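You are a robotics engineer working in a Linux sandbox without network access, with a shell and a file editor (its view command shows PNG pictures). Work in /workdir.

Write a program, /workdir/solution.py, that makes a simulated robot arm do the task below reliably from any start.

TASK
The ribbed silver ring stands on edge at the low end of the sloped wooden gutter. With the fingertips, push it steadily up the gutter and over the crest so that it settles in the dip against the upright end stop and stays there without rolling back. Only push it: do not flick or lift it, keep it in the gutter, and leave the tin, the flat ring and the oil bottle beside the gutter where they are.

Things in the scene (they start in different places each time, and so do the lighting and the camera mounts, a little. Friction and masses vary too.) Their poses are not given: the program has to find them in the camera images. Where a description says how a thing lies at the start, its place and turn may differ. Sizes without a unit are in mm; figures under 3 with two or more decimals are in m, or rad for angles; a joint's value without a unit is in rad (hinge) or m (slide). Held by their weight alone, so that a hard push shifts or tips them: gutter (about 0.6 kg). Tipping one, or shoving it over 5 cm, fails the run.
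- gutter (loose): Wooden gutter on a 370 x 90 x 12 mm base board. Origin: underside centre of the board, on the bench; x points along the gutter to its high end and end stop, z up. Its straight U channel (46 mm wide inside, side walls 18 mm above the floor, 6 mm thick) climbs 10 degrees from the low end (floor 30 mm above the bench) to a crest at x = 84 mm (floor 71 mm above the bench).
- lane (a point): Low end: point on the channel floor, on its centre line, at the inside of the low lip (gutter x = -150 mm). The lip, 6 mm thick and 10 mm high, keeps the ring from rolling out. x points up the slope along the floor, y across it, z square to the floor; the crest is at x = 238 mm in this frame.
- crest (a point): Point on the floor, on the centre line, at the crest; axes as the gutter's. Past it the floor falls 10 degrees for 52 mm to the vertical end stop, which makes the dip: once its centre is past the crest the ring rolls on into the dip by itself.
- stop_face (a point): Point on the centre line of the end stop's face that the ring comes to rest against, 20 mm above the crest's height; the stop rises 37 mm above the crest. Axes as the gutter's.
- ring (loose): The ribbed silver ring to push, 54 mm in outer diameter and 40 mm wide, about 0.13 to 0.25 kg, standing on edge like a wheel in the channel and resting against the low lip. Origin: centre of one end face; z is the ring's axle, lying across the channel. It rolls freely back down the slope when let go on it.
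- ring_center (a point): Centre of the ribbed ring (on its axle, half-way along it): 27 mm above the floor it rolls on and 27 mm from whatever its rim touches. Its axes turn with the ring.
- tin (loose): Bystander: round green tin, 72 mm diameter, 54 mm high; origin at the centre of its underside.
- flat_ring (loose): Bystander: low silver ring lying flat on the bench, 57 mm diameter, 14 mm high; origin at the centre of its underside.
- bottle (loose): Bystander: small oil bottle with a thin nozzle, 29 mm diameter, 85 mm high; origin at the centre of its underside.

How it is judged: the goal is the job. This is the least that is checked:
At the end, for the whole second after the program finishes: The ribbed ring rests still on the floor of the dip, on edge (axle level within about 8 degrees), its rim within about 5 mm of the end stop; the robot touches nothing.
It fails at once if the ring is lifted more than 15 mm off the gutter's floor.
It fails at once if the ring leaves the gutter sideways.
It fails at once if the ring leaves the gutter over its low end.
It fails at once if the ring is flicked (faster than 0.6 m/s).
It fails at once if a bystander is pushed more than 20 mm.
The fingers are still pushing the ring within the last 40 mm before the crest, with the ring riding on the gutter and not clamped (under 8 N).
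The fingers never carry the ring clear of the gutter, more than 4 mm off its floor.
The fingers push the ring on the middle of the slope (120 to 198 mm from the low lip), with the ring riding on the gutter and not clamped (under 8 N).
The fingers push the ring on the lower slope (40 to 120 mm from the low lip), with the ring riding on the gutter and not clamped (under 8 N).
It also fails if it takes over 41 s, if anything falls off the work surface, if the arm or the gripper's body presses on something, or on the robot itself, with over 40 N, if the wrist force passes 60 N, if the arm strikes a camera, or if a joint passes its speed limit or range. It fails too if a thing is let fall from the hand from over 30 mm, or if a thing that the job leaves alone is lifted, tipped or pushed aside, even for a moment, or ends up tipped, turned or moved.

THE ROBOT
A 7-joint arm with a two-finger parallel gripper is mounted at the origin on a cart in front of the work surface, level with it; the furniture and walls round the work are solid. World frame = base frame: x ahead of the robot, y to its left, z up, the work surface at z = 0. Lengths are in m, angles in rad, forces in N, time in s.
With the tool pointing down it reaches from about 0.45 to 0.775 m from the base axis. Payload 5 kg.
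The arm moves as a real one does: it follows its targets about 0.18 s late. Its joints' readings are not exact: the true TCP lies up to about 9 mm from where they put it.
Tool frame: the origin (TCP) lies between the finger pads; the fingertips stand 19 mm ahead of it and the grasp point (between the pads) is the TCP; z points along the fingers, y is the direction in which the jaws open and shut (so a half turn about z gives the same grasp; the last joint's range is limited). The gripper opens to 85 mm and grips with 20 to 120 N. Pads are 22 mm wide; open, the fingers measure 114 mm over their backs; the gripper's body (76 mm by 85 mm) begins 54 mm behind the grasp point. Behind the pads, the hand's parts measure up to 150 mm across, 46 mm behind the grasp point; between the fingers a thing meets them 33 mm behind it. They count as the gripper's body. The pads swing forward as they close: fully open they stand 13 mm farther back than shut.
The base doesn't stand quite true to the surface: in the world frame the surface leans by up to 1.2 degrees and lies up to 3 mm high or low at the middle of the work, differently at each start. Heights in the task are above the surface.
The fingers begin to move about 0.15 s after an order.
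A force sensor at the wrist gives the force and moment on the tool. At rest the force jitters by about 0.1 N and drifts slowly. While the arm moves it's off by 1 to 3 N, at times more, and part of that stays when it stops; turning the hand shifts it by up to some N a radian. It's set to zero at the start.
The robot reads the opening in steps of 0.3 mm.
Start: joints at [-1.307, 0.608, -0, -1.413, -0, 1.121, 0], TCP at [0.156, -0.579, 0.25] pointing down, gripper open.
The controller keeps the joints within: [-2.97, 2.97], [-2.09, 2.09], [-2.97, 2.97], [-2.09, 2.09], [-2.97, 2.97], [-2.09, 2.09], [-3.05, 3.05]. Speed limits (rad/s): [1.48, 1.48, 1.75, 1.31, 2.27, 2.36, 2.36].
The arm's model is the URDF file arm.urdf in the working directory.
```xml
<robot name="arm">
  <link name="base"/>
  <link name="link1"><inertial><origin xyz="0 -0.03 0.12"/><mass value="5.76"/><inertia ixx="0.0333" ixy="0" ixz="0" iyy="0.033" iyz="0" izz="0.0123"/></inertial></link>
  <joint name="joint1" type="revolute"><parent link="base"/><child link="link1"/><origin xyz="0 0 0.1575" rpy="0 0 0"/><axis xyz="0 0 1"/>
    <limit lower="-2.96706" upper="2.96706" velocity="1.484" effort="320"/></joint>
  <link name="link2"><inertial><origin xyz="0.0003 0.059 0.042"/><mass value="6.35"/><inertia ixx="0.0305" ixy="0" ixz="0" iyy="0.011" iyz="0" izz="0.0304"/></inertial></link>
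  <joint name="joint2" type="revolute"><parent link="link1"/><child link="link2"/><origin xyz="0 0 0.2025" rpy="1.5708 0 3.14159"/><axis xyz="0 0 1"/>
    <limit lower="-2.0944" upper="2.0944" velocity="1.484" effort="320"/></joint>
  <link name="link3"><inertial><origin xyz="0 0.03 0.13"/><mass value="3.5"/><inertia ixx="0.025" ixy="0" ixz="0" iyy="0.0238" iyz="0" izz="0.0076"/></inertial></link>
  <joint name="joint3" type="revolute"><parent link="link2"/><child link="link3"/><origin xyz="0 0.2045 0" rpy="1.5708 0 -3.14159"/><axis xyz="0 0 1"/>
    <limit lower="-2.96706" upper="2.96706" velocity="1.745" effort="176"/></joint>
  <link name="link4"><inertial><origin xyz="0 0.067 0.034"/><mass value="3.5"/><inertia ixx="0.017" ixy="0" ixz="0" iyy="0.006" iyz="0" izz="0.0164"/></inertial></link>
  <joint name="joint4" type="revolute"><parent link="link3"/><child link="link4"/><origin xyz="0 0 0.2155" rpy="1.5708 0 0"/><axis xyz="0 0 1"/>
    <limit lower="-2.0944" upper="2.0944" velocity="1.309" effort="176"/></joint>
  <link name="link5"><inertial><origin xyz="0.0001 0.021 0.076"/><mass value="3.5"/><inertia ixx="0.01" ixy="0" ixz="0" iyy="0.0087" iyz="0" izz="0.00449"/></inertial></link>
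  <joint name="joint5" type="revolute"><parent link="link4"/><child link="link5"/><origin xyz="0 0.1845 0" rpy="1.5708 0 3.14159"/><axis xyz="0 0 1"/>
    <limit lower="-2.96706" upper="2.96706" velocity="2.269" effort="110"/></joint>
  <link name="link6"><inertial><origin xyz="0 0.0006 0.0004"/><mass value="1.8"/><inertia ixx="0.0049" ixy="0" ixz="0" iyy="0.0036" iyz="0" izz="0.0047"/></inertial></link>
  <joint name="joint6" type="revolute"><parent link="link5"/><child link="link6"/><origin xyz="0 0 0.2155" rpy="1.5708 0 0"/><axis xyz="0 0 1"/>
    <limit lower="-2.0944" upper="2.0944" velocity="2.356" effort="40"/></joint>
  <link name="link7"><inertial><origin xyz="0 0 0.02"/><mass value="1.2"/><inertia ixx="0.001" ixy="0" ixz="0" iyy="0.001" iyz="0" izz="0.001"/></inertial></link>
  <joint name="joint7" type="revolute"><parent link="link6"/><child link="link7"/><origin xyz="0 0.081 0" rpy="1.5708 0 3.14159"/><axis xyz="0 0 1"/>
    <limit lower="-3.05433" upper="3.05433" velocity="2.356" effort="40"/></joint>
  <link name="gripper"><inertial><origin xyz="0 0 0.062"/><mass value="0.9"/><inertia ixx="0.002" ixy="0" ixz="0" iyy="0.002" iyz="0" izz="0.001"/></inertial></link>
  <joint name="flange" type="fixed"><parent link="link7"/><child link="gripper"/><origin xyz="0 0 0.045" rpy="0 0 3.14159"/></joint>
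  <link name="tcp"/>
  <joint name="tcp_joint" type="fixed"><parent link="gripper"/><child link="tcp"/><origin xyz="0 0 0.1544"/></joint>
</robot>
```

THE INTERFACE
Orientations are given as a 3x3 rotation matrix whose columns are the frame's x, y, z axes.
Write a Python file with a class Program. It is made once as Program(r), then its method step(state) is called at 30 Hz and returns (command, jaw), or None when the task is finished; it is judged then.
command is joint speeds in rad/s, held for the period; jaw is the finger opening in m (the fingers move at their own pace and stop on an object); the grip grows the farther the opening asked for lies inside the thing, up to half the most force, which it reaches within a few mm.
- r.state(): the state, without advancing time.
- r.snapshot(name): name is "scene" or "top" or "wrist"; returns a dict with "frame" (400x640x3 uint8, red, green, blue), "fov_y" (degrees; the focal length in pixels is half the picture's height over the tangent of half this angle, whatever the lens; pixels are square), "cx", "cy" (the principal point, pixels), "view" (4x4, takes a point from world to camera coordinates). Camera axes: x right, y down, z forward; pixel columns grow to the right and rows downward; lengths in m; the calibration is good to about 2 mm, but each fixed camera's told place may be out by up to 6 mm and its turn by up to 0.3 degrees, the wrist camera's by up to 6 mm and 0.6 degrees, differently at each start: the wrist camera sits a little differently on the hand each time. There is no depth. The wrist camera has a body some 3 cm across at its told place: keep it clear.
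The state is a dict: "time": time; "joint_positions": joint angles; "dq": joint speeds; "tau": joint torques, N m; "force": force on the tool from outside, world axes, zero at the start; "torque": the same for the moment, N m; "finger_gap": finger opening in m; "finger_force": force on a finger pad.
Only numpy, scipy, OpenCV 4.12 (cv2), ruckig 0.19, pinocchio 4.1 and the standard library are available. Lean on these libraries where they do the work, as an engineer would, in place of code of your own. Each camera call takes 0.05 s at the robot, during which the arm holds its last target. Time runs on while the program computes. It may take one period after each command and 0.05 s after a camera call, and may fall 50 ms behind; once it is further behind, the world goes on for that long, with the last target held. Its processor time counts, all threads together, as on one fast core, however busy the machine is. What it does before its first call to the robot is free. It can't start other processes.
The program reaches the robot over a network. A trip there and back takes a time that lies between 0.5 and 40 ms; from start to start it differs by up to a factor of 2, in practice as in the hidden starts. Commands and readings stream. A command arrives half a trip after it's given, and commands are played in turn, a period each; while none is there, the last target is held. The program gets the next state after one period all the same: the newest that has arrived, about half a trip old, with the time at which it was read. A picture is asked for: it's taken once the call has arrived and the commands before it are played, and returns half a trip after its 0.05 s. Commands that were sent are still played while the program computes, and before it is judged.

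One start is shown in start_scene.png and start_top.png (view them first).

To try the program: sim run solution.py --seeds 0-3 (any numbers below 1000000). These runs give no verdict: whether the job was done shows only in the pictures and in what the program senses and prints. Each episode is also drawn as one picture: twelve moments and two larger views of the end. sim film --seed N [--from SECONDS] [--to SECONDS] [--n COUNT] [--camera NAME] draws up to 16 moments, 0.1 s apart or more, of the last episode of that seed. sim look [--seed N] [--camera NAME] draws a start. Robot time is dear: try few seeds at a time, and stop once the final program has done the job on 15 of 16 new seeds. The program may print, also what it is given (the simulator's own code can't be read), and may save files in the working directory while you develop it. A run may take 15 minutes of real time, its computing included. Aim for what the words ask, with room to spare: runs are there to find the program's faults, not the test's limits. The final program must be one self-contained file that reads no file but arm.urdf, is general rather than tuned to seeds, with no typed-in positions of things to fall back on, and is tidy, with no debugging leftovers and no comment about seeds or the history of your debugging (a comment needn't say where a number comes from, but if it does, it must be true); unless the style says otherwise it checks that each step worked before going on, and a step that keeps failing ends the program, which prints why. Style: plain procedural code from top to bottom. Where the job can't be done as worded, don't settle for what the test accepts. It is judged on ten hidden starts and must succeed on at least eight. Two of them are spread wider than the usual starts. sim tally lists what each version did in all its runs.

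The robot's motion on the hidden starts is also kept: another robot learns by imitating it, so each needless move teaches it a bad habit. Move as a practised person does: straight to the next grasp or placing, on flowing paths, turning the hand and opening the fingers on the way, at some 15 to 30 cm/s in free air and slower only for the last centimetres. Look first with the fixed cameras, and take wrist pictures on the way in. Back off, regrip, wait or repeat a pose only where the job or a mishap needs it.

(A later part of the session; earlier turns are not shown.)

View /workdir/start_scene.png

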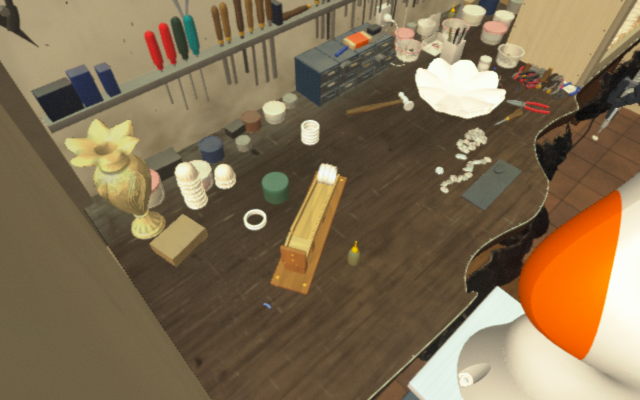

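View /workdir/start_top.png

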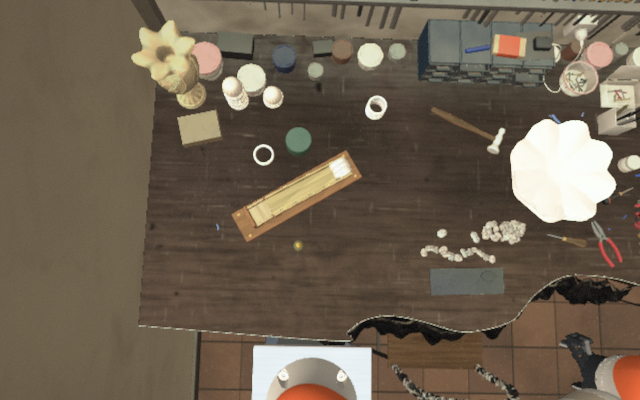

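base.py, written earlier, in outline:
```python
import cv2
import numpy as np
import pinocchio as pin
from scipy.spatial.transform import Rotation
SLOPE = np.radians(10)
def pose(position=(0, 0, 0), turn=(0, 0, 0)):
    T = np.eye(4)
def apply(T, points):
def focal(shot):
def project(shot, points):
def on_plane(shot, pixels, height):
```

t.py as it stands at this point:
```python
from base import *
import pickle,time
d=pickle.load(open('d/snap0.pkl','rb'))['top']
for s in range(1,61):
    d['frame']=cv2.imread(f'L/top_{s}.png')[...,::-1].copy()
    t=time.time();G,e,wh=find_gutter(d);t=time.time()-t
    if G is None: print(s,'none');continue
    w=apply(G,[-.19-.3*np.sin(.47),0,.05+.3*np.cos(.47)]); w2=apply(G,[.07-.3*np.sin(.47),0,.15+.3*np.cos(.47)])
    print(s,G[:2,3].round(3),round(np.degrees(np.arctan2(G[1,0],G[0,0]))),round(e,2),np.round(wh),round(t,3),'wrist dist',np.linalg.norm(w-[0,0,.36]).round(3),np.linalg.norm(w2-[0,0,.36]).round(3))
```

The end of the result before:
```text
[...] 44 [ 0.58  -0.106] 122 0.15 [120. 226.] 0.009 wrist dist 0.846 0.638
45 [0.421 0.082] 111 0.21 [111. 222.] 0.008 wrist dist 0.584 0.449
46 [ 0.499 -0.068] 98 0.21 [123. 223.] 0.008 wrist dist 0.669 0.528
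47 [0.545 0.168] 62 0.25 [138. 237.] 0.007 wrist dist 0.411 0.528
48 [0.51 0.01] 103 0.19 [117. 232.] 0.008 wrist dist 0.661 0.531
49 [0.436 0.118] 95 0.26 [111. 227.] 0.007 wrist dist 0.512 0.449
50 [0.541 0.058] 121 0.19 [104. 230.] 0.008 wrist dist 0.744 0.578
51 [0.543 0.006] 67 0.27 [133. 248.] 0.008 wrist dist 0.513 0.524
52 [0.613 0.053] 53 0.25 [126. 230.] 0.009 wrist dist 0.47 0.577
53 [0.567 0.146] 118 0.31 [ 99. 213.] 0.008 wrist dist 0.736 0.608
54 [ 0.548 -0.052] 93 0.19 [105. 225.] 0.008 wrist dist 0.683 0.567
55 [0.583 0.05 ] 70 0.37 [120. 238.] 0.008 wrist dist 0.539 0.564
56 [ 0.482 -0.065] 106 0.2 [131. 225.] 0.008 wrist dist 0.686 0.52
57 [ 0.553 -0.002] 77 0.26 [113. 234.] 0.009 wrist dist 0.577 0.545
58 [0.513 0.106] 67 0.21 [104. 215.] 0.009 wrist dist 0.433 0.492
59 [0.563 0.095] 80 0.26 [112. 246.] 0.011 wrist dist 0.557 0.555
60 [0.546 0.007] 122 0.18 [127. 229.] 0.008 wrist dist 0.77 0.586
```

```bash
cd /workdir; cat base.py > gather.py; cat >> gather.py <<'E'
import pickle
from scipy.interpolate import BSpline
from scipy.ndimage import uniform_filter1d
MODEL=pin.buildModelFromUrdf('arm.urdf');DATA=MODEL.createData();TCP=MODEL.getFrameId('tcp')
LANE=pose((-.15,0,.03),(0,-SLOPE,0))
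def fk(q):
    pin.framesForwardKinematics(MODEL,DATA,q); return DATA.oMf[TCP].homogeneous.copy()
def ik(q,T):
    for _ in range(4):
        H=fk(q); e=np.r_[T[:3,3]-H[:3,3],pin.log3(T[:3,:3]@H[:3,:3].T)]
        J=pin.computeFrameJacobian(MODEL,DATA,q,TCP,pin.LOCAL_WORLD_ALIGNED); J[:,2]=0
        q=q+J.T@np.linalg.solve(J@J.T+1e-5*np.eye(6),e)
    return q
def run(r):
    log={'shots':[],'st':[],'q':[]}
    for n in ('top','scene','wrist'): log[n]=r.snapshot(n)
    G=find_gutter(log['top'])[0]; log['G']=G
    q=r.state()['joint_positions']; log['q0']=q; H=fk(q); L=G@LANE
    p0=apply(H,[0,0,.019]); w=apply(L,[[-.07,0,.14],[-.045,0,.085],[-.03,0,.075],[.05,0,.075],[.21,0,.075]])
    mid=(p0+w[0])/2; mid[:2]*=1.15
    c=np.vstack([p0,mid,w]); n=len(c)
    P=BSpline(np.r_[0,0,np.linspace(0,1,n-1),1,1],c,2)(np.linspace(0,1,400))
    s=np.r_[0,np.cumsum(np.linalg.norm(np.diff(P,axis=0),axis=1))]
    sh=s[np.argmin(np.linalg.norm(P-w[0],axis=1))]
    v=np.minimum(np.interp(s,[sh-.05,sh+.05],[.2,.08]),np.sqrt(np.minimum(s,s[-1]-s)))
    t=np.r_[0,np.cumsum(np.diff(s)*2/(v[1:]+v[:-1]))]
    S=uniform_filter1d(np.interp(np.arange(-.1,t[-1]+.5,1/30),t,s),5,mode='nearest')
    y0=np.arctan2(H[1,0],H[0,0]); y1=np.arctan2(G[1,0],G[0,0])
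    marks=[sh-.04,sh+.01,sh+.06,sh+.24,s[-1]-1e-7]
    for x in S:
        k=min(x/sh,1);k=k*k*(3-2*k)
        T=pose([np.interp(x,s,P[:,i]) for i in range(3)],(0,0,y0+(y1-y0)*k))@pose(turn=(0,-k*np.radians(27),0))@pose(turn=(np.pi,0,0))@pose((0,0,-.019))
        qn=ik(q,T); dq=np.clip((qn-q)*30,-.9*MODEL.velocityLimit,.9*MODEL.velocityLimit); q=q+dq/30
        yield dq,.002
        log['st'].append(r.state()); log['q'].append(q)
        if marks and x>marks[0]:
            marks.pop(0); sn=r.snapshot('wrist'); sn['state']=r.state(); log['shots'].append(sn)
    sn=r.snapshot('wrist'); sn['state']=r.state(); log['shots'].append(sn)
    pickle.dump(log,open(f'd/g_{round(np.degrees(y1))}.pkl','wb'))
class Program:
    def __init__(s,r): s.g=run(r)
    def step(s,st): return next(s.g,None)
E
sim run gather.py --seeds 1-3; ls d; python3 -c "
import pickle,glob,cv2,numpy as np
cv2.imwrite('m.png',np.hstack([np.vstack([s['frame'][...,::-1] for s in pickle.load(open(f,'rb'))['shots'][:5]]) for f in sorted(glob.glob('d/g_*'))]))"
```

View /workdir/m.png

```text
seed 1: ran (10.01 s)
  peaks (forces smoothed over 0.04 s; joint_speed as a share of its limit): {'wrist_N': 2.07, 'joint_speed': 0.61}
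seed 2: ran (8.87 s)
  peaks (forces smoothed over 0.04 s; joint_speed as a share of its limit): {'wrist_N': 1.61, 'joint_speed': 0.77}
seed 3: ran (9.17 s)
  peaks (forces smoothed over 0.04 s; joint_speed as a share of its limit): {'wrist_N': 1.93, 'joint_speed': 0.78}
seed 1 drawn, picture: /workdir/pics/film_5_1.png
seed 2 drawn, picture: /workdir/pics/film_5_2.png
seed 3 drawn, picture: /workdir/pics/film_5_3.png
3 run
g_122.pkl
g_60.pkl
g_96.pkl
snap0.pkl
snap1.pkl
```

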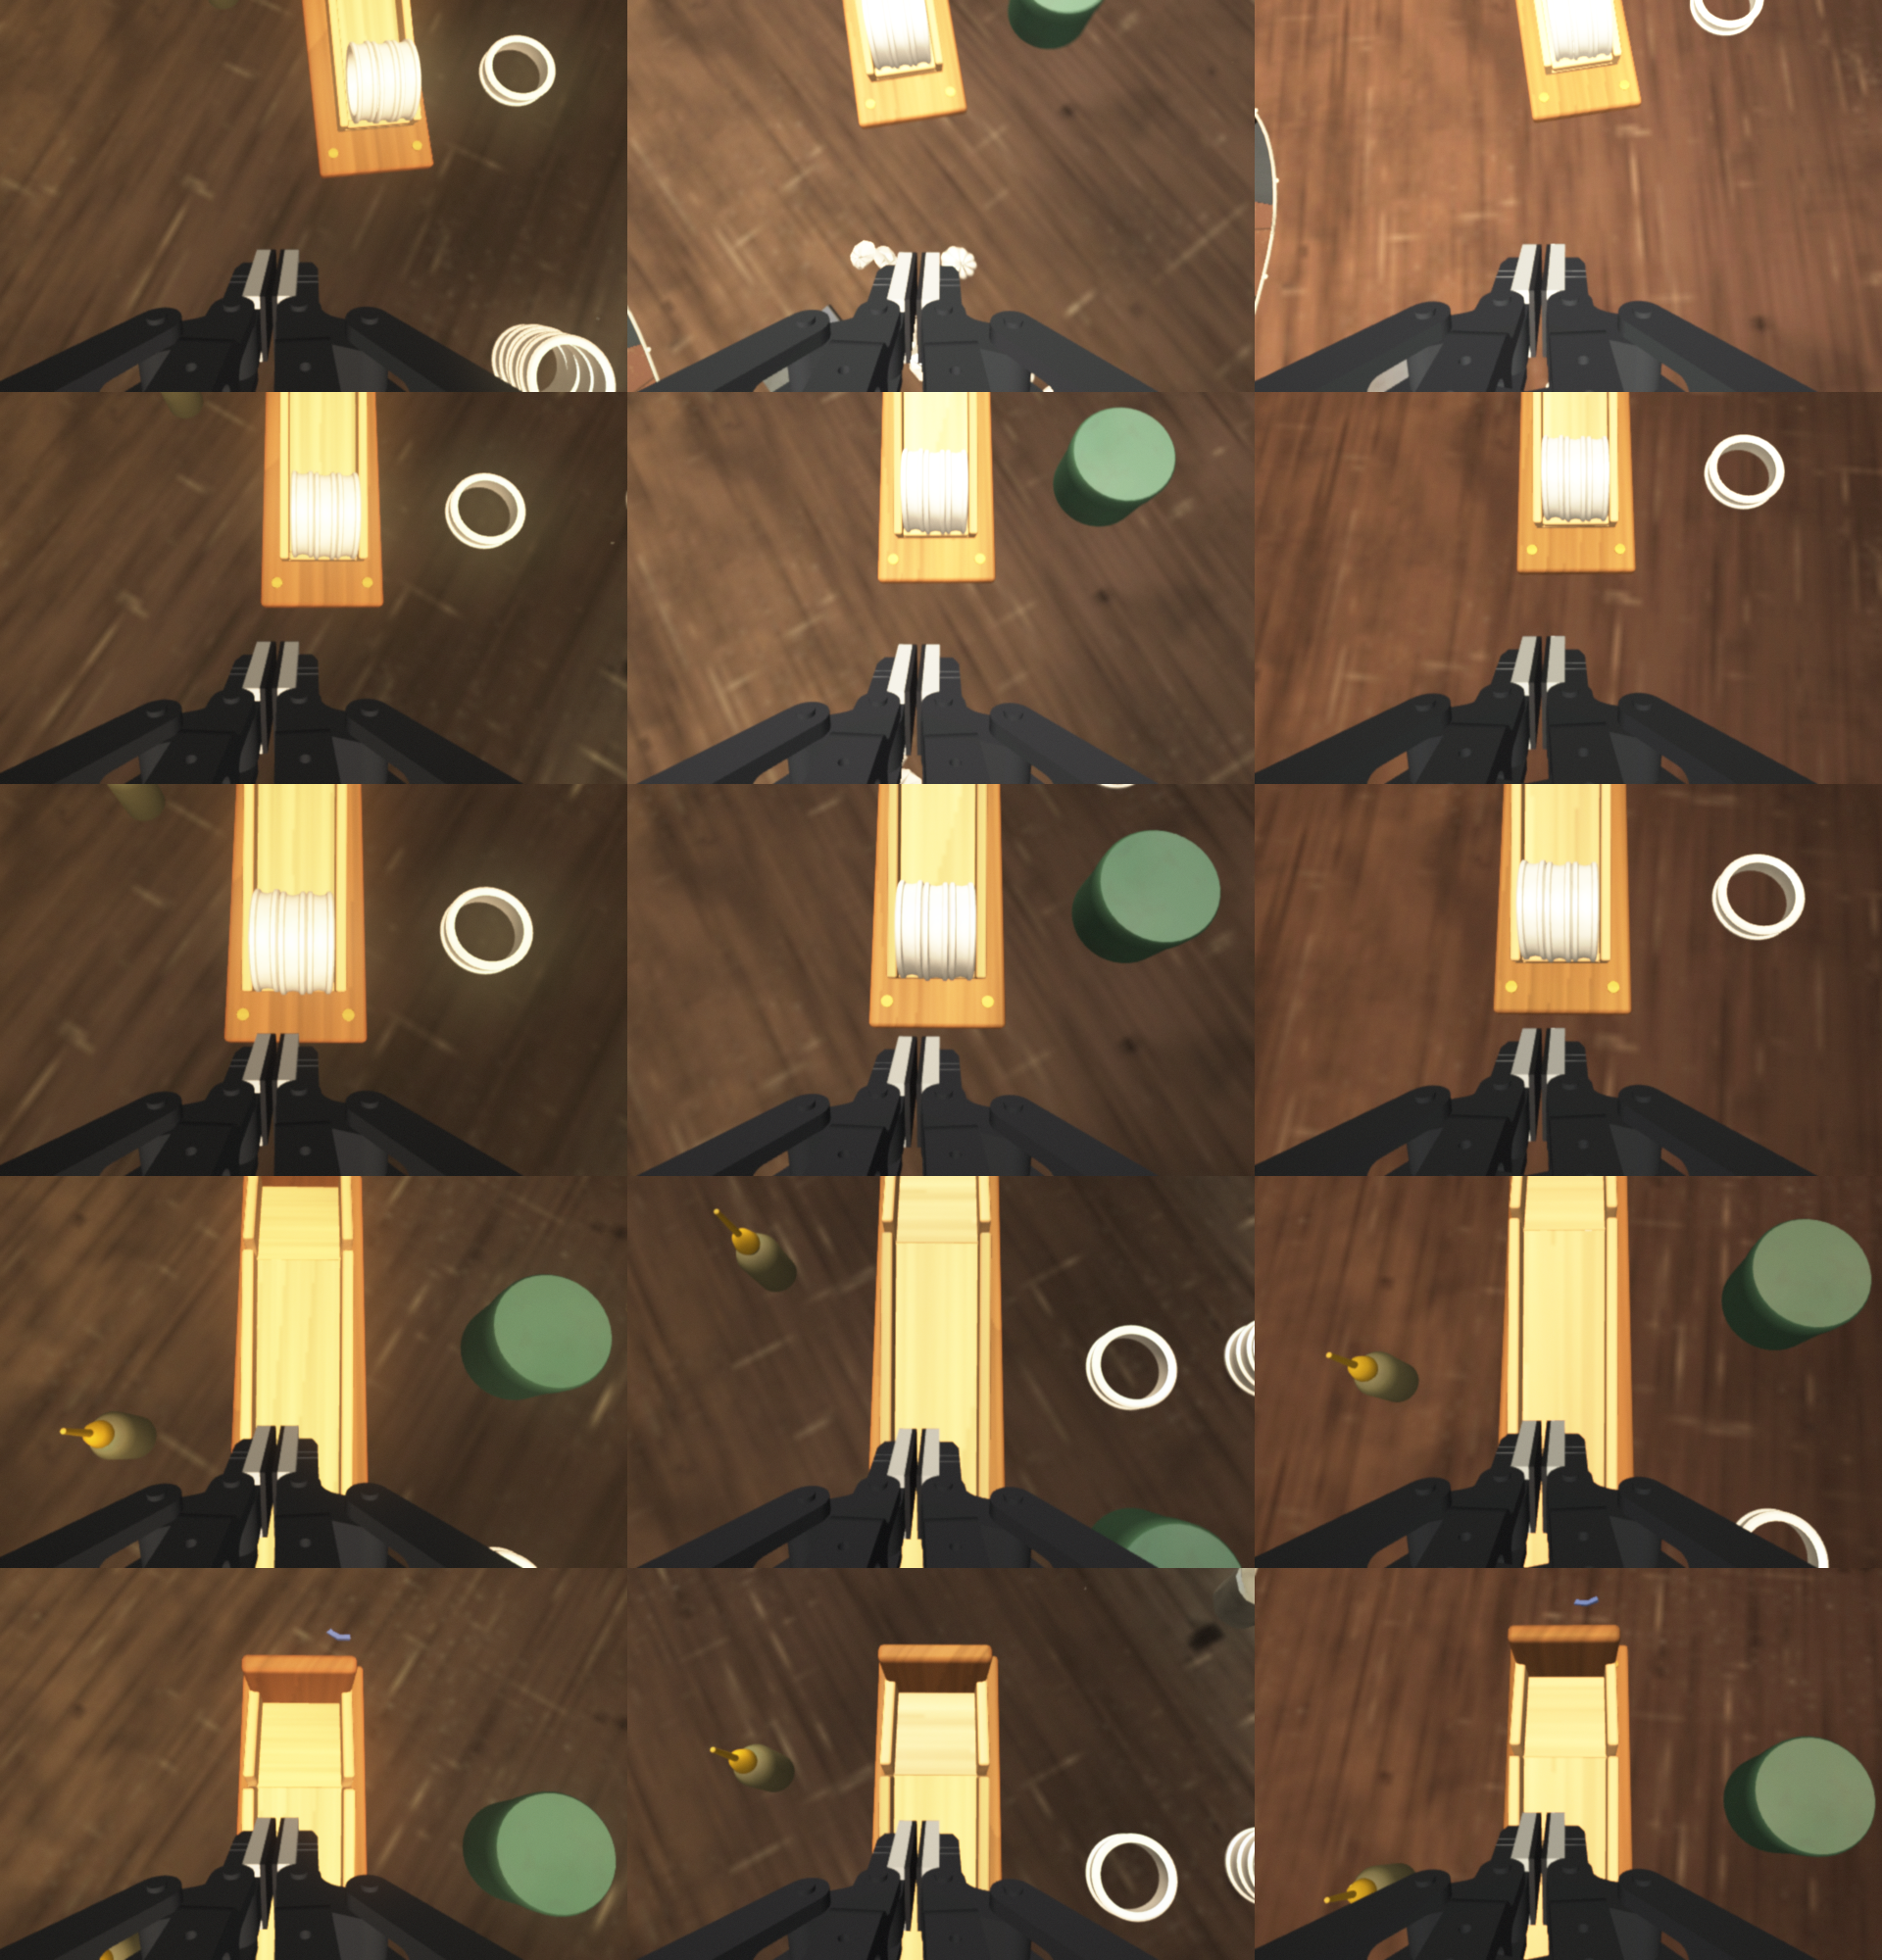

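```bash
cd /workdir; cat > vis.py <<'E'
from base import *
LANE=pose((-.15,0,.03),(0,-SLOPE,0))
CREST=.238
DIP=LANE@pose((CREST,0,0),(0,2*SLOPE,0))
BOXES=[(np.eye(4),(-.185,-.045,0),(.185,.045,.012)),
 (LANE,(-.006,-.029,-.006),(CREST,.029,.018)),
 (DIP,(0,-.029,-.006),(.052,.029,.018))]
BLOCKS=[(np.eye(4),(.132,-.036,.012),(.150,.036,.112)),(LANE,(-.01,-.026,0),(.052,.026,.058))]

def crosses(box, eye, points):
    frame, low, high = box
    inverse=np.linalg.inv(frame)
    eye=apply(inverse,eye); rays=apply(inverse,points)-eye
    a,b=(low-eye)/rays,(high-eye)/rays
    return np.minimum(a,b).max(1)<np.maximum(a,b).min(1)

def outline(eye):
    found=[]
    for box in BOXES:
        frame,low,high=box; ends=np.array([low,high],float)
        local=apply(np.linalg.inv(frame),eye)
        facing=np.array([local<ends[0],local>ends[1]])
        rows=[]
        for k,i,j in ((0,1,2),(1,0,2)):
            for a in (0,1):
                for b in (0,1):
                    if facing[a,i]==facing[b,j]: continue
                    p=np.zeros((2,3)); p[:,i]=ends[a,i]; p[:,j]=ends[b,j]; p[:,k]=ends[:,k]+(.006,-.006)
                    rows.append(edge(*apply(frame,p),apply(frame,ends.mean(0)),.005))
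        rows=np.concatenate(rows)
        for o in BOXES+BLOCKS:
            if o is not box: rows=rows[~crosses(o,eye,rows[:,0])]
        found.append(rows)
    return np.concatenate(found)

def edge(a,b,bright,spacing):
    a,b=np.array(a),np.array(b)
    p=np.linspace(a,b,int(np.linalg.norm(b-a)/spacing)+1)
    d=(b-a)/np.linalg.norm(b-a)
    s=bright-a; s=s-d*(s@d)
    return np.stack([p,p+1e-3*d,p+1e-3*s/np.linalg.norm(s)],1)

def fit(shot,view,edges,prior,reach,rows=400,dbg=None):
    """view: object -> camera"""
    px=project(shot,apply(view,edges))
    keep=(px[:,0]>4).all(1)&(px[:,0]<(636,rows-4)).all(1)
    px,P=px[keep],edges[keep,0]
    n=(px[:,1]-px[:,0])@[[0,1],[-1,0]]
    n*=(np.sign(((px[:,2]-px[:,0])*n).sum(1))/np.linalg.norm(n,axis=1))[:,None]
    px=px[:,0]
    def shift(d): return ((project(shot,apply(view@pose(d[:3],d[3:]),P))-px)*n).sum(1)
    def jac(d):
        s=shift(d); return np.stack([(shift(d+e)-s)/1e-5 for e in 1e-5*np.eye(6)],1)
    W=60
    g=px[:,None]+n[:,None]*np.arange(-W,W+1)[:,None]
    img=cv2.GaussianBlur(shot['frame'][...,:2].astype(np.float32).sum(2)/2,(0,0),.8)
    prof=cv2.remap(img,g.astype(np.float32),None,cv2.INTER_LINEAR,borderMode=cv2.BORDER_REPLICATE)
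    rise=np.gradient(prof,axis=1)
    from scipy.ndimage import maximum_filter1d
    score=cv2.blur(np.clip(rise/(prof+20),0,.15),(3,1))
    ax=np.linspace(-reach,reach,17); grid=np.stack(np.meshgrid(ax,ax,ax),-1).reshape(-1,3)
    d=np.zeros(6); k=np.arange(len(P))
    idx=np.clip(grid@jac(d)[:,:3].T+W+.5,0,2*W).astype(int)
    d[:3]=grid[np.argmax(score[k,idx].sum(1))]
    info=np.linalg.inv(prior)
    for win in (5,4,3,2,2):
        s=shift(d)
        c=np.clip(np.round(s).astype(int)[:,None]+W+np.arange(-win,win+1),1,2*W-1)
        pk=c[k,np.argmax(rise[k[:,None],c],1)]
        a,b,c=rise[k,pk-1],rise[k,pk],rise[k,pk+1]
        ok=(b>4)&(b>=a)&(b>=c)
        res=pk-W+(c-a)/np.maximum(2*(2*b-a-c),1e-6)*ok-s
        w=ok/(1+(res/(.3*win))**2)/.7**2
        J=jac(d); cov=np.linalg.inv(J.T@(J*w[:,None])+info)
        d=d+cov@(J.T@(w*res)-info@d)
    if dbg is not None: dbg.update(px=px+n*shift(d)[:,None],res=res,ok=ok,P=P)
    return d,cov,np.mean(ok&(abs(res)<1.2)),np.median(abs(res))

def finger_edges(gap,th=.0013,zr=-.0315,zt=.006,xs=.011,xf=-.011):
    y=gap/2; out=[]
    for s in (-1,1):
        out+=[edge((xs,s*(y+th),zr+.003),(xs,s*(y+th),zt-.003),(xs,s,0),.002),
              edge((xs,s*(y+th+.001),zt),(xs,s*(y+th+.001)+1e-6,zt),(xs,s,0),.002)[:0],
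              edge((-.007,s*y,zt),(.007,s*y,zt),(0,s*y,1),.0015),
              edge((xf,s*y,-.012),(xf,s*y,.002),(-1,s*y,0),.0015),
              edge((.0065,s*(y+th),zr),(.0105,s*(y+th),zr),(0,s,zr),.001)]
    return np.concatenate(out)
E
cat > t.py <<'E'
from vis import *
import pickle,time
from gather import fk
np.set_printoptions(precision=2,suppress=True,linewidth=200)
D=pickle.load(open('d/snap0.pkl','rb'));w=D['wrist'];V=w['view']@fk(D['state']['joint_positions'])
prior=np.diag([.004]*3+[.006]*3)**2
A=[];R=[];ims=[]
for s in range(1,61):
    w['frame']=cv2.imread(f'L/wrist_{s}.png')[...,::-1].copy(); g={}
    t=time.time();d,c,q,m=fit(w,V,finger_edges(.0854),prior,.008,dbg=g);t=time.time()-t
    if s<25 or q<.75: print(s,d[:3]*1e3,np.degrees(d[3:]),round(q,2),round(m,2),round(t,3),np.sqrt(np.diag(c))[:3]*1e3)
    A.append(d);R.append(g['res'])
    if s in(1,20,30):
        im=cv2.resize(w['frame'][...,::-1],None,fx=6,fy=6,interpolation=cv2.INTER_CUBIC)
        for p in g['px']: cv2.circle(im,tuple(((p+.5)*6).astype(int)),2,(0,0,255),-1)
        ims.append(np.hstack([im[230*6:370*6,60*6:190*6],im[230*6:370*6,380*6:510*6]]))
print(np.mean(A,0)*1e3,np.std(A,0)*1e3,np.min(A,0)*1e3,np.max(A,0)*1e3);print(np.median(R,0))
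cv2.imwrite('m.png',np.vstack(ims[::2]))
E
python3 t.py
```

View /workdir/m.png

```text
1 [-1.54 -3.78 -2.63] [ 0.17 -0.1  -0.28] 0.82 0.17 0.023 [0.09 0.05 0.13]
2 [-3.29  1.01 -0.68] [-0.3   0.05  0.03] 0.76 0.21 0.02 [0.09 0.06 0.17]
3 [ 1.24  0.46 -4.26] [ 0.1  -0.17 -0.06] 0.93 0.12 0.012 [0.08 0.04 0.11]
4 [2.09 0.35 2.93] [ 0.06 -0.18 -0.3 ] 0.79 0.15 0.013 [0.08 0.06 0.18]
5 [5.39 1.68 0.92] [-0.08 -0.02  0.07] 0.74 0.15 0.013 [0.08 0.07 0.23]
6 [ 0.63  2.04 -5.95] [ 0.02 -0.14 -0.09] 0.8 0.21 0.013 [0.09 0.04 0.13]
7 [ 0.68 -1.48 -2.97] [-0.13 -0.2  -0.42] 0.93 0.14 0.014 [0.08 0.04 0.11]
8 [-0.49 -1.88 -2.79] [-0.3  -0.06  0.08] 0.84 0.11 0.013 [0.09 0.04 0.12]
9 [ 0.73  2.58 -3.12] [-0.18 -0.01 -0.05] 0.9 0.17 0.013 [0.08 0.04 0.11]
10 [-2.66 -3.5   1.15] [ 0.18 -0.09 -0.2 ] 0.89 0.12 0.013 [0.09 0.04 0.12]
11 [-3.69  1.83  0.56] [-0.42 -0.03 -0.09] 0.77 0.2 0.013 [0.09 0.05 0.15]
12 [ 2.82 -0.15 -5.41] [ 0.16 -0.08  0.08] 0.93 0.09 0.014 [0.08 0.04 0.1 ]
13 [ 0.62  3.16 -4.24] [-0.44  0.06  0.05] 0.84 0.19 0.013 [0.09 0.04 0.12]
14 [-1.63  1.68 -2.72] [0.05 0.04 0.02] 0.77 0.2 0.014 [0.09 0.05 0.15]
15 [ 1.59 -5.1  -5.28] [ 0.27 -0.23 -0.19] 0.83 0.24 0.014 [0.09 0.04 0.11]
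16 [-2.06 -0.79 -4.81] [-0.11 -0.13 -0.01] 0.62 0.35 0.013 [0.1  0.07 0.2 ]
17 [ 4.39 -0.8  -5.3 ] [-0.2  -0.02  0.24] 0.89 0.15 0.013 [0.08 0.04 0.13]
18 [-2.24  1.13 -5.93] [-0.25  0.03  0.14] 0.63 0.31 0.023 [0.1  0.07 0.2 ]
19 [-0.62 -2.79 -1.61] [-0.03  0.09  0.3 ] 0.88 0.09 0.03 [0.09 0.04 0.12]
20 [ 1.09  0.51 -4.04] [ 0.04 -0.2  -0.11] 0.9 0.13 0.019 [0.08 0.04 0.11]
21 [ 2.69  0.32 -3.  ] [-0.37 -0.09 -0.11] 0.95 0.1 0.012 [0.08 0.04 0.11]
22 [-1.33  0.94  0.37] [-0.17  0.08 -0.39] 0.94 0.11 0.011 [0.08 0.04 0.12]
23 [-0.3   0.6  -6.01] [-0.13 -0.18 -0.19] 0.68 0.34 0.011 [0.1  0.06 0.17]
24 [ 5.31 -4.22  0.24] [0.12 0.07 0.03] 0.66 0.18 0.011 [0.09 0.07 0.22]
26 [-3.33 -0.9  -3.44] [ 0.03 -0.07  0.12] 0.65 0.33 0.012 [0.11 0.06 0.2 ]
29 [-2.26  0.74 -4.58] [ 0.07  0.03 -0.41] 0.68 0.33 0.011 [0.1  0.06 0.19]
33 [ 6.61  0.47 -0.87] [0.04 0.06 0.28] 0.73 0.18 0.01 [0.08 0.06 0.2 ]
34 [-2.63 -2.23 -2.26] [-0.2   0.04 -0.27] 0.71 0.18 0.011 [0.1  0.05 0.15]
38 [-1.78  1.3  -3.25] [-0.11 -0.08  0.13] 0.74 0.25 0.011 [0.09 0.06 0.17]
47 [ 3.15 -0.74  2.24] [-0.53 -0.16  0.08] 0.74 0.19 0.01 [0.09 0.06 0.21]
48 [ 5.94 -3.38  0.35] [-0.1   0.1   0.24] 0.67 0.17 0.01 [0.09 0.07 0.22]
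51 [ 2.32 -1.53  3.17] [ 0.24  0.07 -0.08] 0.72 0.14 0.011 [0.09 0.07 0.24]
[ 1.09 -0.2  -1.67 -0.81 -0.87 -0.88] [2.8  2.18 2.73 3.6  1.96 3.5 ] [-3.69 -5.1  -6.01 -9.3  -4.52 -7.38] [6.61 4.04 3.17 5.85 2.71 6.73]
[-0.    0.02  0.02  0.01  0.05  0.08  0.04  0.05  0.06  0.05  0.05  0.04  0.06 -0.02 -0.13 -1.12 -0.12  0.01 -0.01  0.05  0.04  0.03  0.03 -0.02 -0.04 -0.22  0.15  0.15  0.14  0.15  0.13  0.11  0.11
  0.06 -0.02 -0.2  -0.02 -0.06 -0.2  -0.18 -0.63 -0.03 -0.01 -0.01  0.03  0.04  0.03  0.06  0.08  0.09  0.09  0.08  0.12  0.14  0.11  0.11  0.16 -0.17 -0.22 -0.08  0.04 -0.02  0.06  0.08  0.05 -0.17
 -0.05  0.29  0.25  0.22  0.23  0.2   0.19  0.08  0.06 -0.03 -0.23  0.02 -0.03 -0.08 -0.14 -0.32]
```

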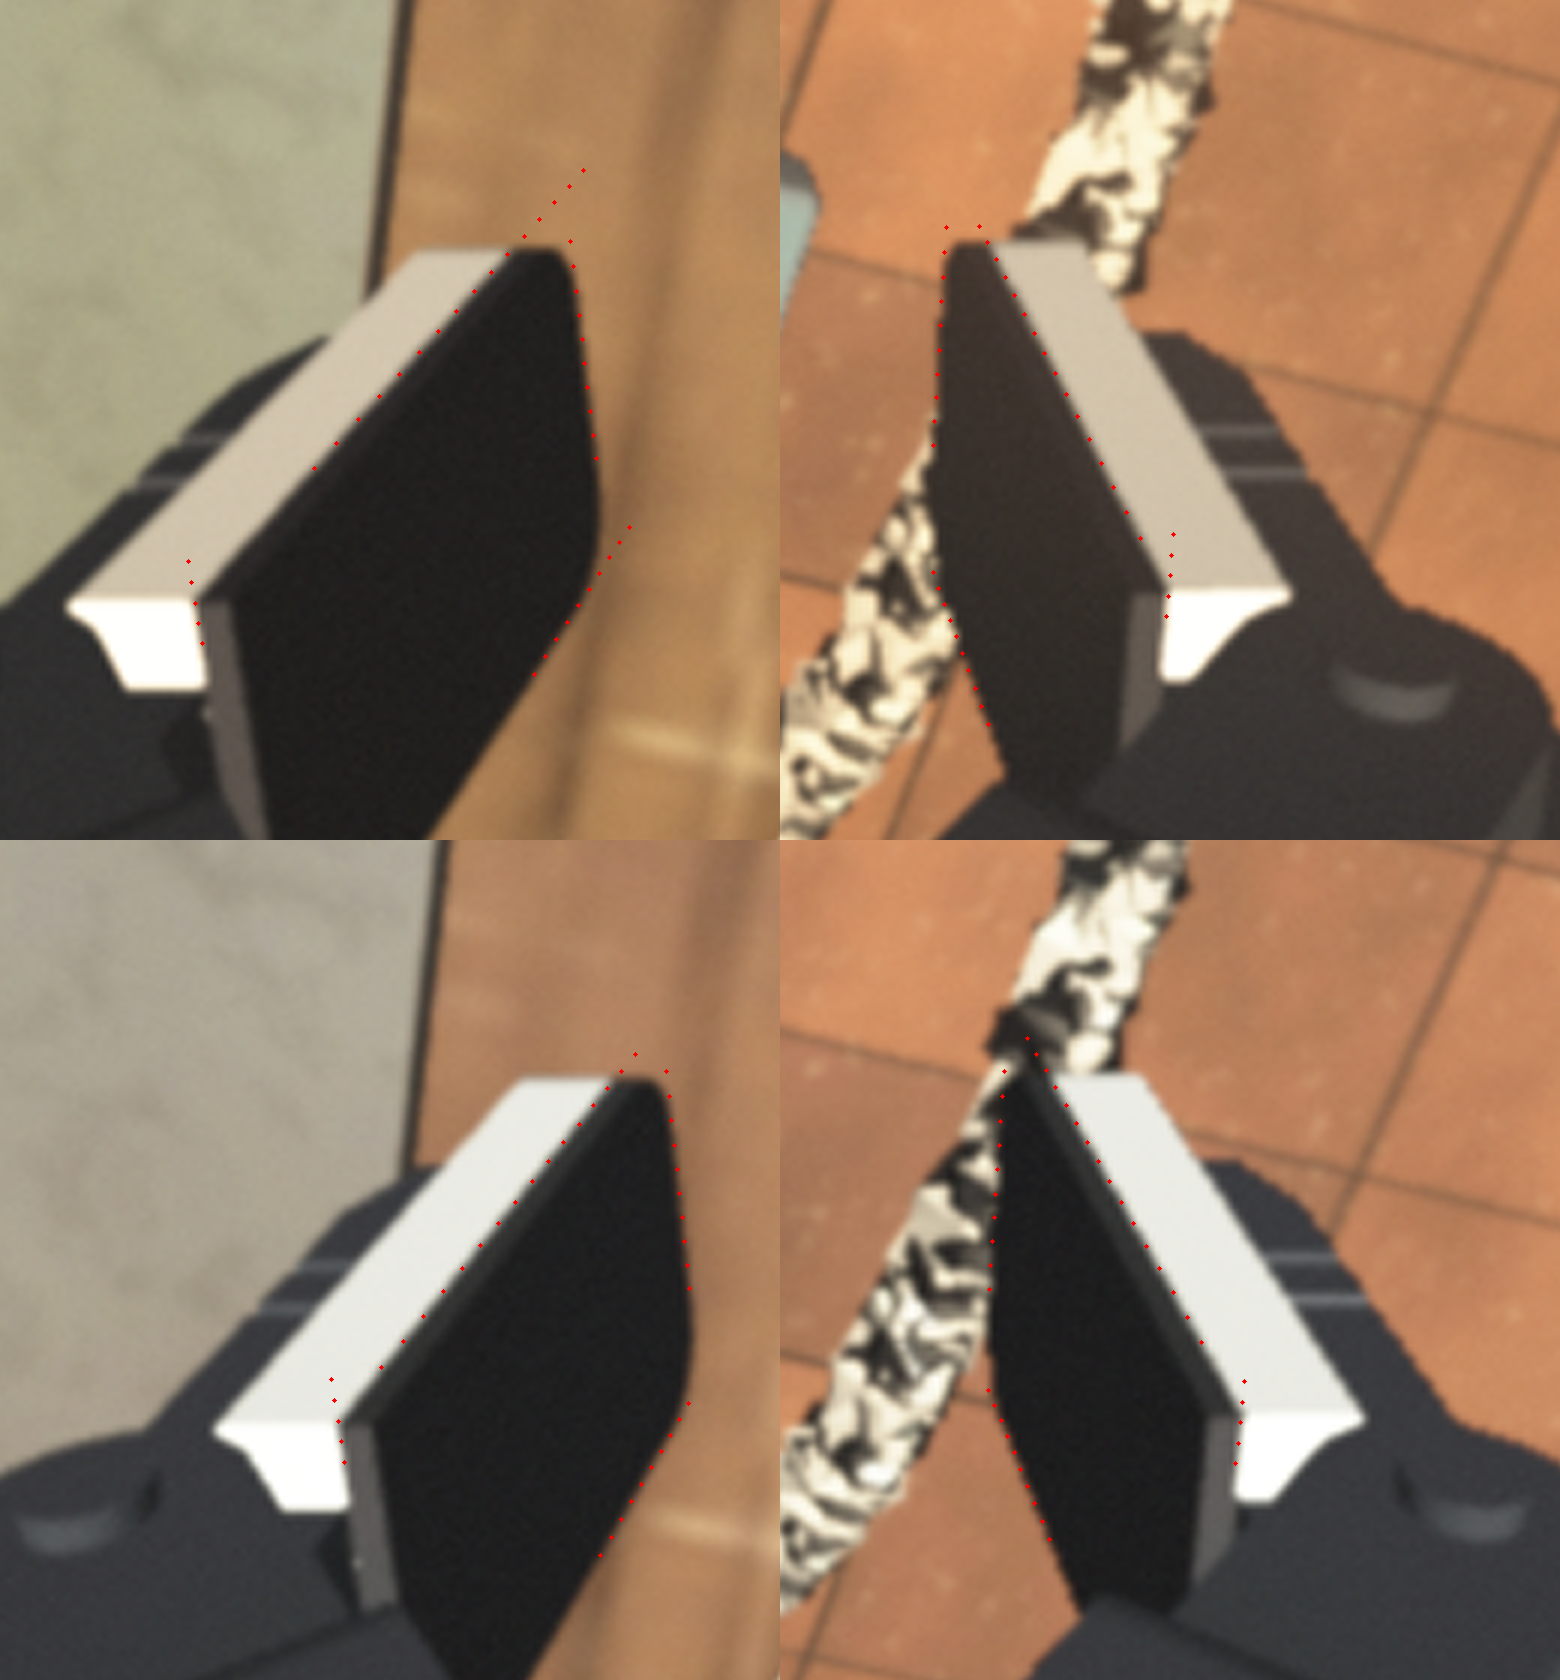

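```bash
cd /workdir; python3 - <<'E'
s=open('vis.py').read()
s=s.replace("edge((xs,s*(y+th+.001),zt),(xs,s*(y+th+.001)+1e-6,zt),(xs,s,0),.002)[:0],","edge((xs,s*(y+.0003),zt),(xs,s*(y+.0011),zt),(1,s*y,zt),.0002),\n              edge((xb,s*(y+th+.0003),zr),(xb,s*(y+th+.0016),zr),(1,s*y,zr),.0002),")
s=s.replace("xf=-.011)","xf=-.011,xb=.0068)")
s=s.replace("    score=cv2.blur(np.clip(rise/(prof+20),0,.15),(3,1))\n","    score=cv2.blur(np.clip(rise/(prof+20),0,.15),(5,1))\n")
open('vis.py','w').write(s)
E
python3 t.py
```

View /workdir/m.png

```text
1 [-1.61 -3.74 -2.74] [ 0.17 -0.2  -0.15] 0.64 0.3 0.026 [0.09 0.05 0.13]
2 [-3.27  1.08 -1.05] [-0.36  0.29  0.17] 0.72 0.3 0.014 [0.09 0.04 0.13]
3 [ 1.26  0.45 -4.25] [ 0.1  -0.11 -0.08] 0.76 0.16 0.013 [0.07 0.04 0.1 ]
4 [2.1  0.34 2.86] [ 0.06 -0.05 -0.35] 0.72 0.28 0.013 [0.08 0.05 0.15]
5 [5.37 1.71 0.6 ] [-0.11  0.15  0.13] 0.66 0.33 0.013 [0.08 0.07 0.19]
6 [ 0.65  2.03 -6.03] [-0.   -0.01 -0.16] 0.68 0.32 0.013 [0.09 0.04 0.13]
7 [ 0.74 -1.49 -2.93] [-0.12 -0.02 -0.45] 0.8 0.22 0.014 [0.07 0.03 0.1 ]
8 [-0.51 -1.87 -2.82] [-0.3  -0.1   0.12] 0.69 0.19 0.014 [0.09 0.04 0.11]
9 [ 0.77  2.56 -3.18] [-0.12  0.28 -0.13] 0.78 0.29 0.014 [0.08 0.04 0.11]
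10 [-2.65 -3.51  1.16] [ 0.18 -0.07 -0.21] 0.74 0.16 0.013 [0.08 0.04 0.11]
11 [-3.66  1.88  0.43] [-0.5   0.16  0.02] 0.7 0.29 0.013 [0.08 0.04 0.12]
12 [ 2.81 -0.15 -5.42] [ 0.16 -0.1   0.09] 0.73 0.12 0.013 [0.08 0.03 0.1 ]
13 [ 0.66  3.15 -4.31] [-0.42  0.29 -0.02] 0.73 0.27 0.013 [0.08 0.04 0.12]
14 [-1.6   1.66 -2.85] [ 0.05  0.22 -0.05] 0.68 0.29 0.013 [0.08 0.05 0.13]
15 [ 1.61 -5.11 -5.25] [ 0.28 -0.2  -0.21] 0.65 0.27 0.014 [0.09 0.04 0.11]
16 [-2.07 -0.7  -5.06] [-0.14 -0.05  0.19] 0.56 0.49 0.013 [0.1  0.05 0.14]
17 [ 4.38 -0.77 -5.41] [-0.27  0.09  0.31] 0.74 0.19 0.014 [0.08 0.04 0.11]
18 [-2.4   1.12  2.13] [-0.1  -0.01  0.09] 0.48 1.08 0.013 [0.09 0.07 0.2 ]
19 [-0.58 -2.98 -1.14] [ 0.07 -0.05 -0.07] 0.68 0.3 0.014 [0.07 0.04 0.12]
20 [ 1.07  0.52 -4.05] [ 0.02 -0.27 -0.09] 0.73 0.15 0.013 [0.08 0.04 0.11]
21 [ 2.69  0.33 -3.08] [-0.38  0.05 -0.06] 0.79 0.16 0.013 [0.08 0.03 0.11]
22 [-1.31  0.97  0.19] [-0.18  0.4  -0.36] 0.88 0.23 0.012 [0.08 0.04 0.11]
23 [-0.31  0.61 -6.04] [-0.14 -0.18 -0.17] 0.54 0.48 0.016 [0.1  0.06 0.17]
24 [ 5.23 -4.16  0.05] [ 0.13 -0.02  0.19] 0.55 0.4 0.012 [0.08 0.06 0.2 ]
25 [-1.88 -3.41 -2.34] [ 0.34 -0.13 -0.14] 0.65 0.4 0.013 [0.08 0.04 0.13]
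26 [-3.33 -0.84 -3.67] [-0.    0.04  0.26] 0.58 0.4 0.012 [0.11 0.06 0.16]
27 [0.96 3.72 0.42] [-0.49 -0.05 -0.14] 0.74 0.14 0.013 [0.07 0.04 0.12]
28 [ 3.5  -2.76  3.75] [ 0.14  0.07 -0.35] 0.56 0.38 0.013 [0.09 0.05 0.14]
29 [-2.32  0.81 -5.01] [ 0.05  0.02 -0.25] 0.59 0.41 0.013 [0.09 0.06 0.15]
31 [4.07 4.14 0.84] [ 0.17 -0.2  -0.25] 0.59 0.53 0.015 [0.08 0.05 0.14]
33 [ 6.59  0.49 -1.17] [0.02 0.25 0.37] 0.69 0.28 0.012 [0.08 0.05 0.16]
34 [-2.64 -2.28 -2.11] [-0.16 -0.11 -0.38] 0.59 0.41 0.013 [0.1  0.05 0.14]
36 [1.31 2.47 1.33] [ 0.06 -0.03 -0.2 ] 0.72 0.25 0.012 [0.08 0.05 0.15]
38 [-1.75  1.31 -3.45] [-0.14  0.1   0.09] 0.64 0.35 0.013 [0.09 0.05 0.15]
40 [-0.28 -3.73  2.82] [ 0.11 -0.2  -0.1 ] 0.65 0.25 0.013 [0.09 0.04 0.14]
41 [ 4.12  0.06 -5.99] [-0.28 -0.26 -0.02] 0.72 0.21 0.012 [0.08 0.04 0.11]
43 [ 5.16  0.12 -2.83] [-0.27  0.17  0.29] 0.71 0.17 0.011 [0.08 0.04 0.13]
44 [ 0.15 -3.59 -5.67] [ 0.03 -0.31 -0.1 ] 0.64 0.36 0.011 [0.08 0.05 0.12]
46 [ 4.54 -0.07 -2.21] [ 0.16  0.22 -0.15] 0.72 0.2 0.011 [0.08 0.05 0.13]
47 [ 3.25 -0.92  2.48] [-0.42 -0.06 -0.36] 0.62 0.43 0.011 [0.08 0.06 0.2 ]
48 [ 6.18 -3.72  3.68] [ 0.15 -0.04 -0.28] 0.51 0.52 0.012 [0.09 0.05 0.16]
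51 [ 2.34 -1.53  2.85] [ 0.18  0.25 -0.12] 0.64 0.25 0.011 [0.08 0.07 0.19]
54 [ 0.61 -2.86  2.18] [-0.01  0.06  0.28] 0.73 0.21 0.012 [0.07 0.04 0.13]
56 [4.65 2.04 0.33] [-0.15  0.12  0.04] 0.66 0.27 0.011 [0.08 0.06 0.18]
57 [ 4.1  -0.03 -5.82] [ 0.07 -0.15  0.16] 0.7 0.18 0.011 [0.08 0.04 0.12]
58 [ 3.85 -1.94 -1.76] [-0.04 -0.22 -0.33] 0.67 0.24 0.011 [0.08 0.05 0.15]
59 [ 3.02 -1.18 -0.48] [ 0.22 -0.17 -0.1 ] 0.71 0.17 0.011 [0.08 0.04 0.13]
60 [5.61 3.1  2.18] [ 0.5  -0.08 -0.73] 0.62 0.51 0.011 [0.09 0.05 0.19]
[ 1.09 -0.22 -1.45 -0.43  0.15 -1.27] [2.81 2.19 2.9  3.67 2.97 3.97] [ -3.66  -5.11  -6.04  -8.65  -5.35 -12.71] [6.59 4.14 3.75 8.77 6.98 7.41]
[ 0.05  0.12  0.08  0.06  0.12  0.12  0.08  0.09  0.07  0.07  0.06  0.02  0.05 -0.03 -0.18 -0.9  -1.72 -1.62 -1.66 -1.61 -0.08 -0.21 -0.17 -0.13 -0.17 -0.12 -0.14 -0.11  0.03  0.03  0.1   0.09  0.09
  0.05 -0.01 -0.03 -0.34  0.14  0.13  0.16  0.13  0.11  0.1   0.1   0.06 -0.02 -0.2  -0.42 -0.35 -0.25 -0.3  -0.37  0.04  0.07  0.07  0.08  0.08  0.07  0.09  0.1   0.13  0.1   0.11  0.14  0.14  0.16
  0.1   0.12 -0.4  -0.16 -0.39 -0.21  0.01  0.05 -0.01  0.13  0.32 -0.08 -0.01  0.03 -0.07 -0.01  0.16  0.    0.18  0.23  0.05 -0.21  0.02  0.26  0.25  0.18  0.22  0.22  0.19  0.11  0.06 -0.07 -0.24
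  0.02 -0.11 -0.2  -0.24 -0.39]
```

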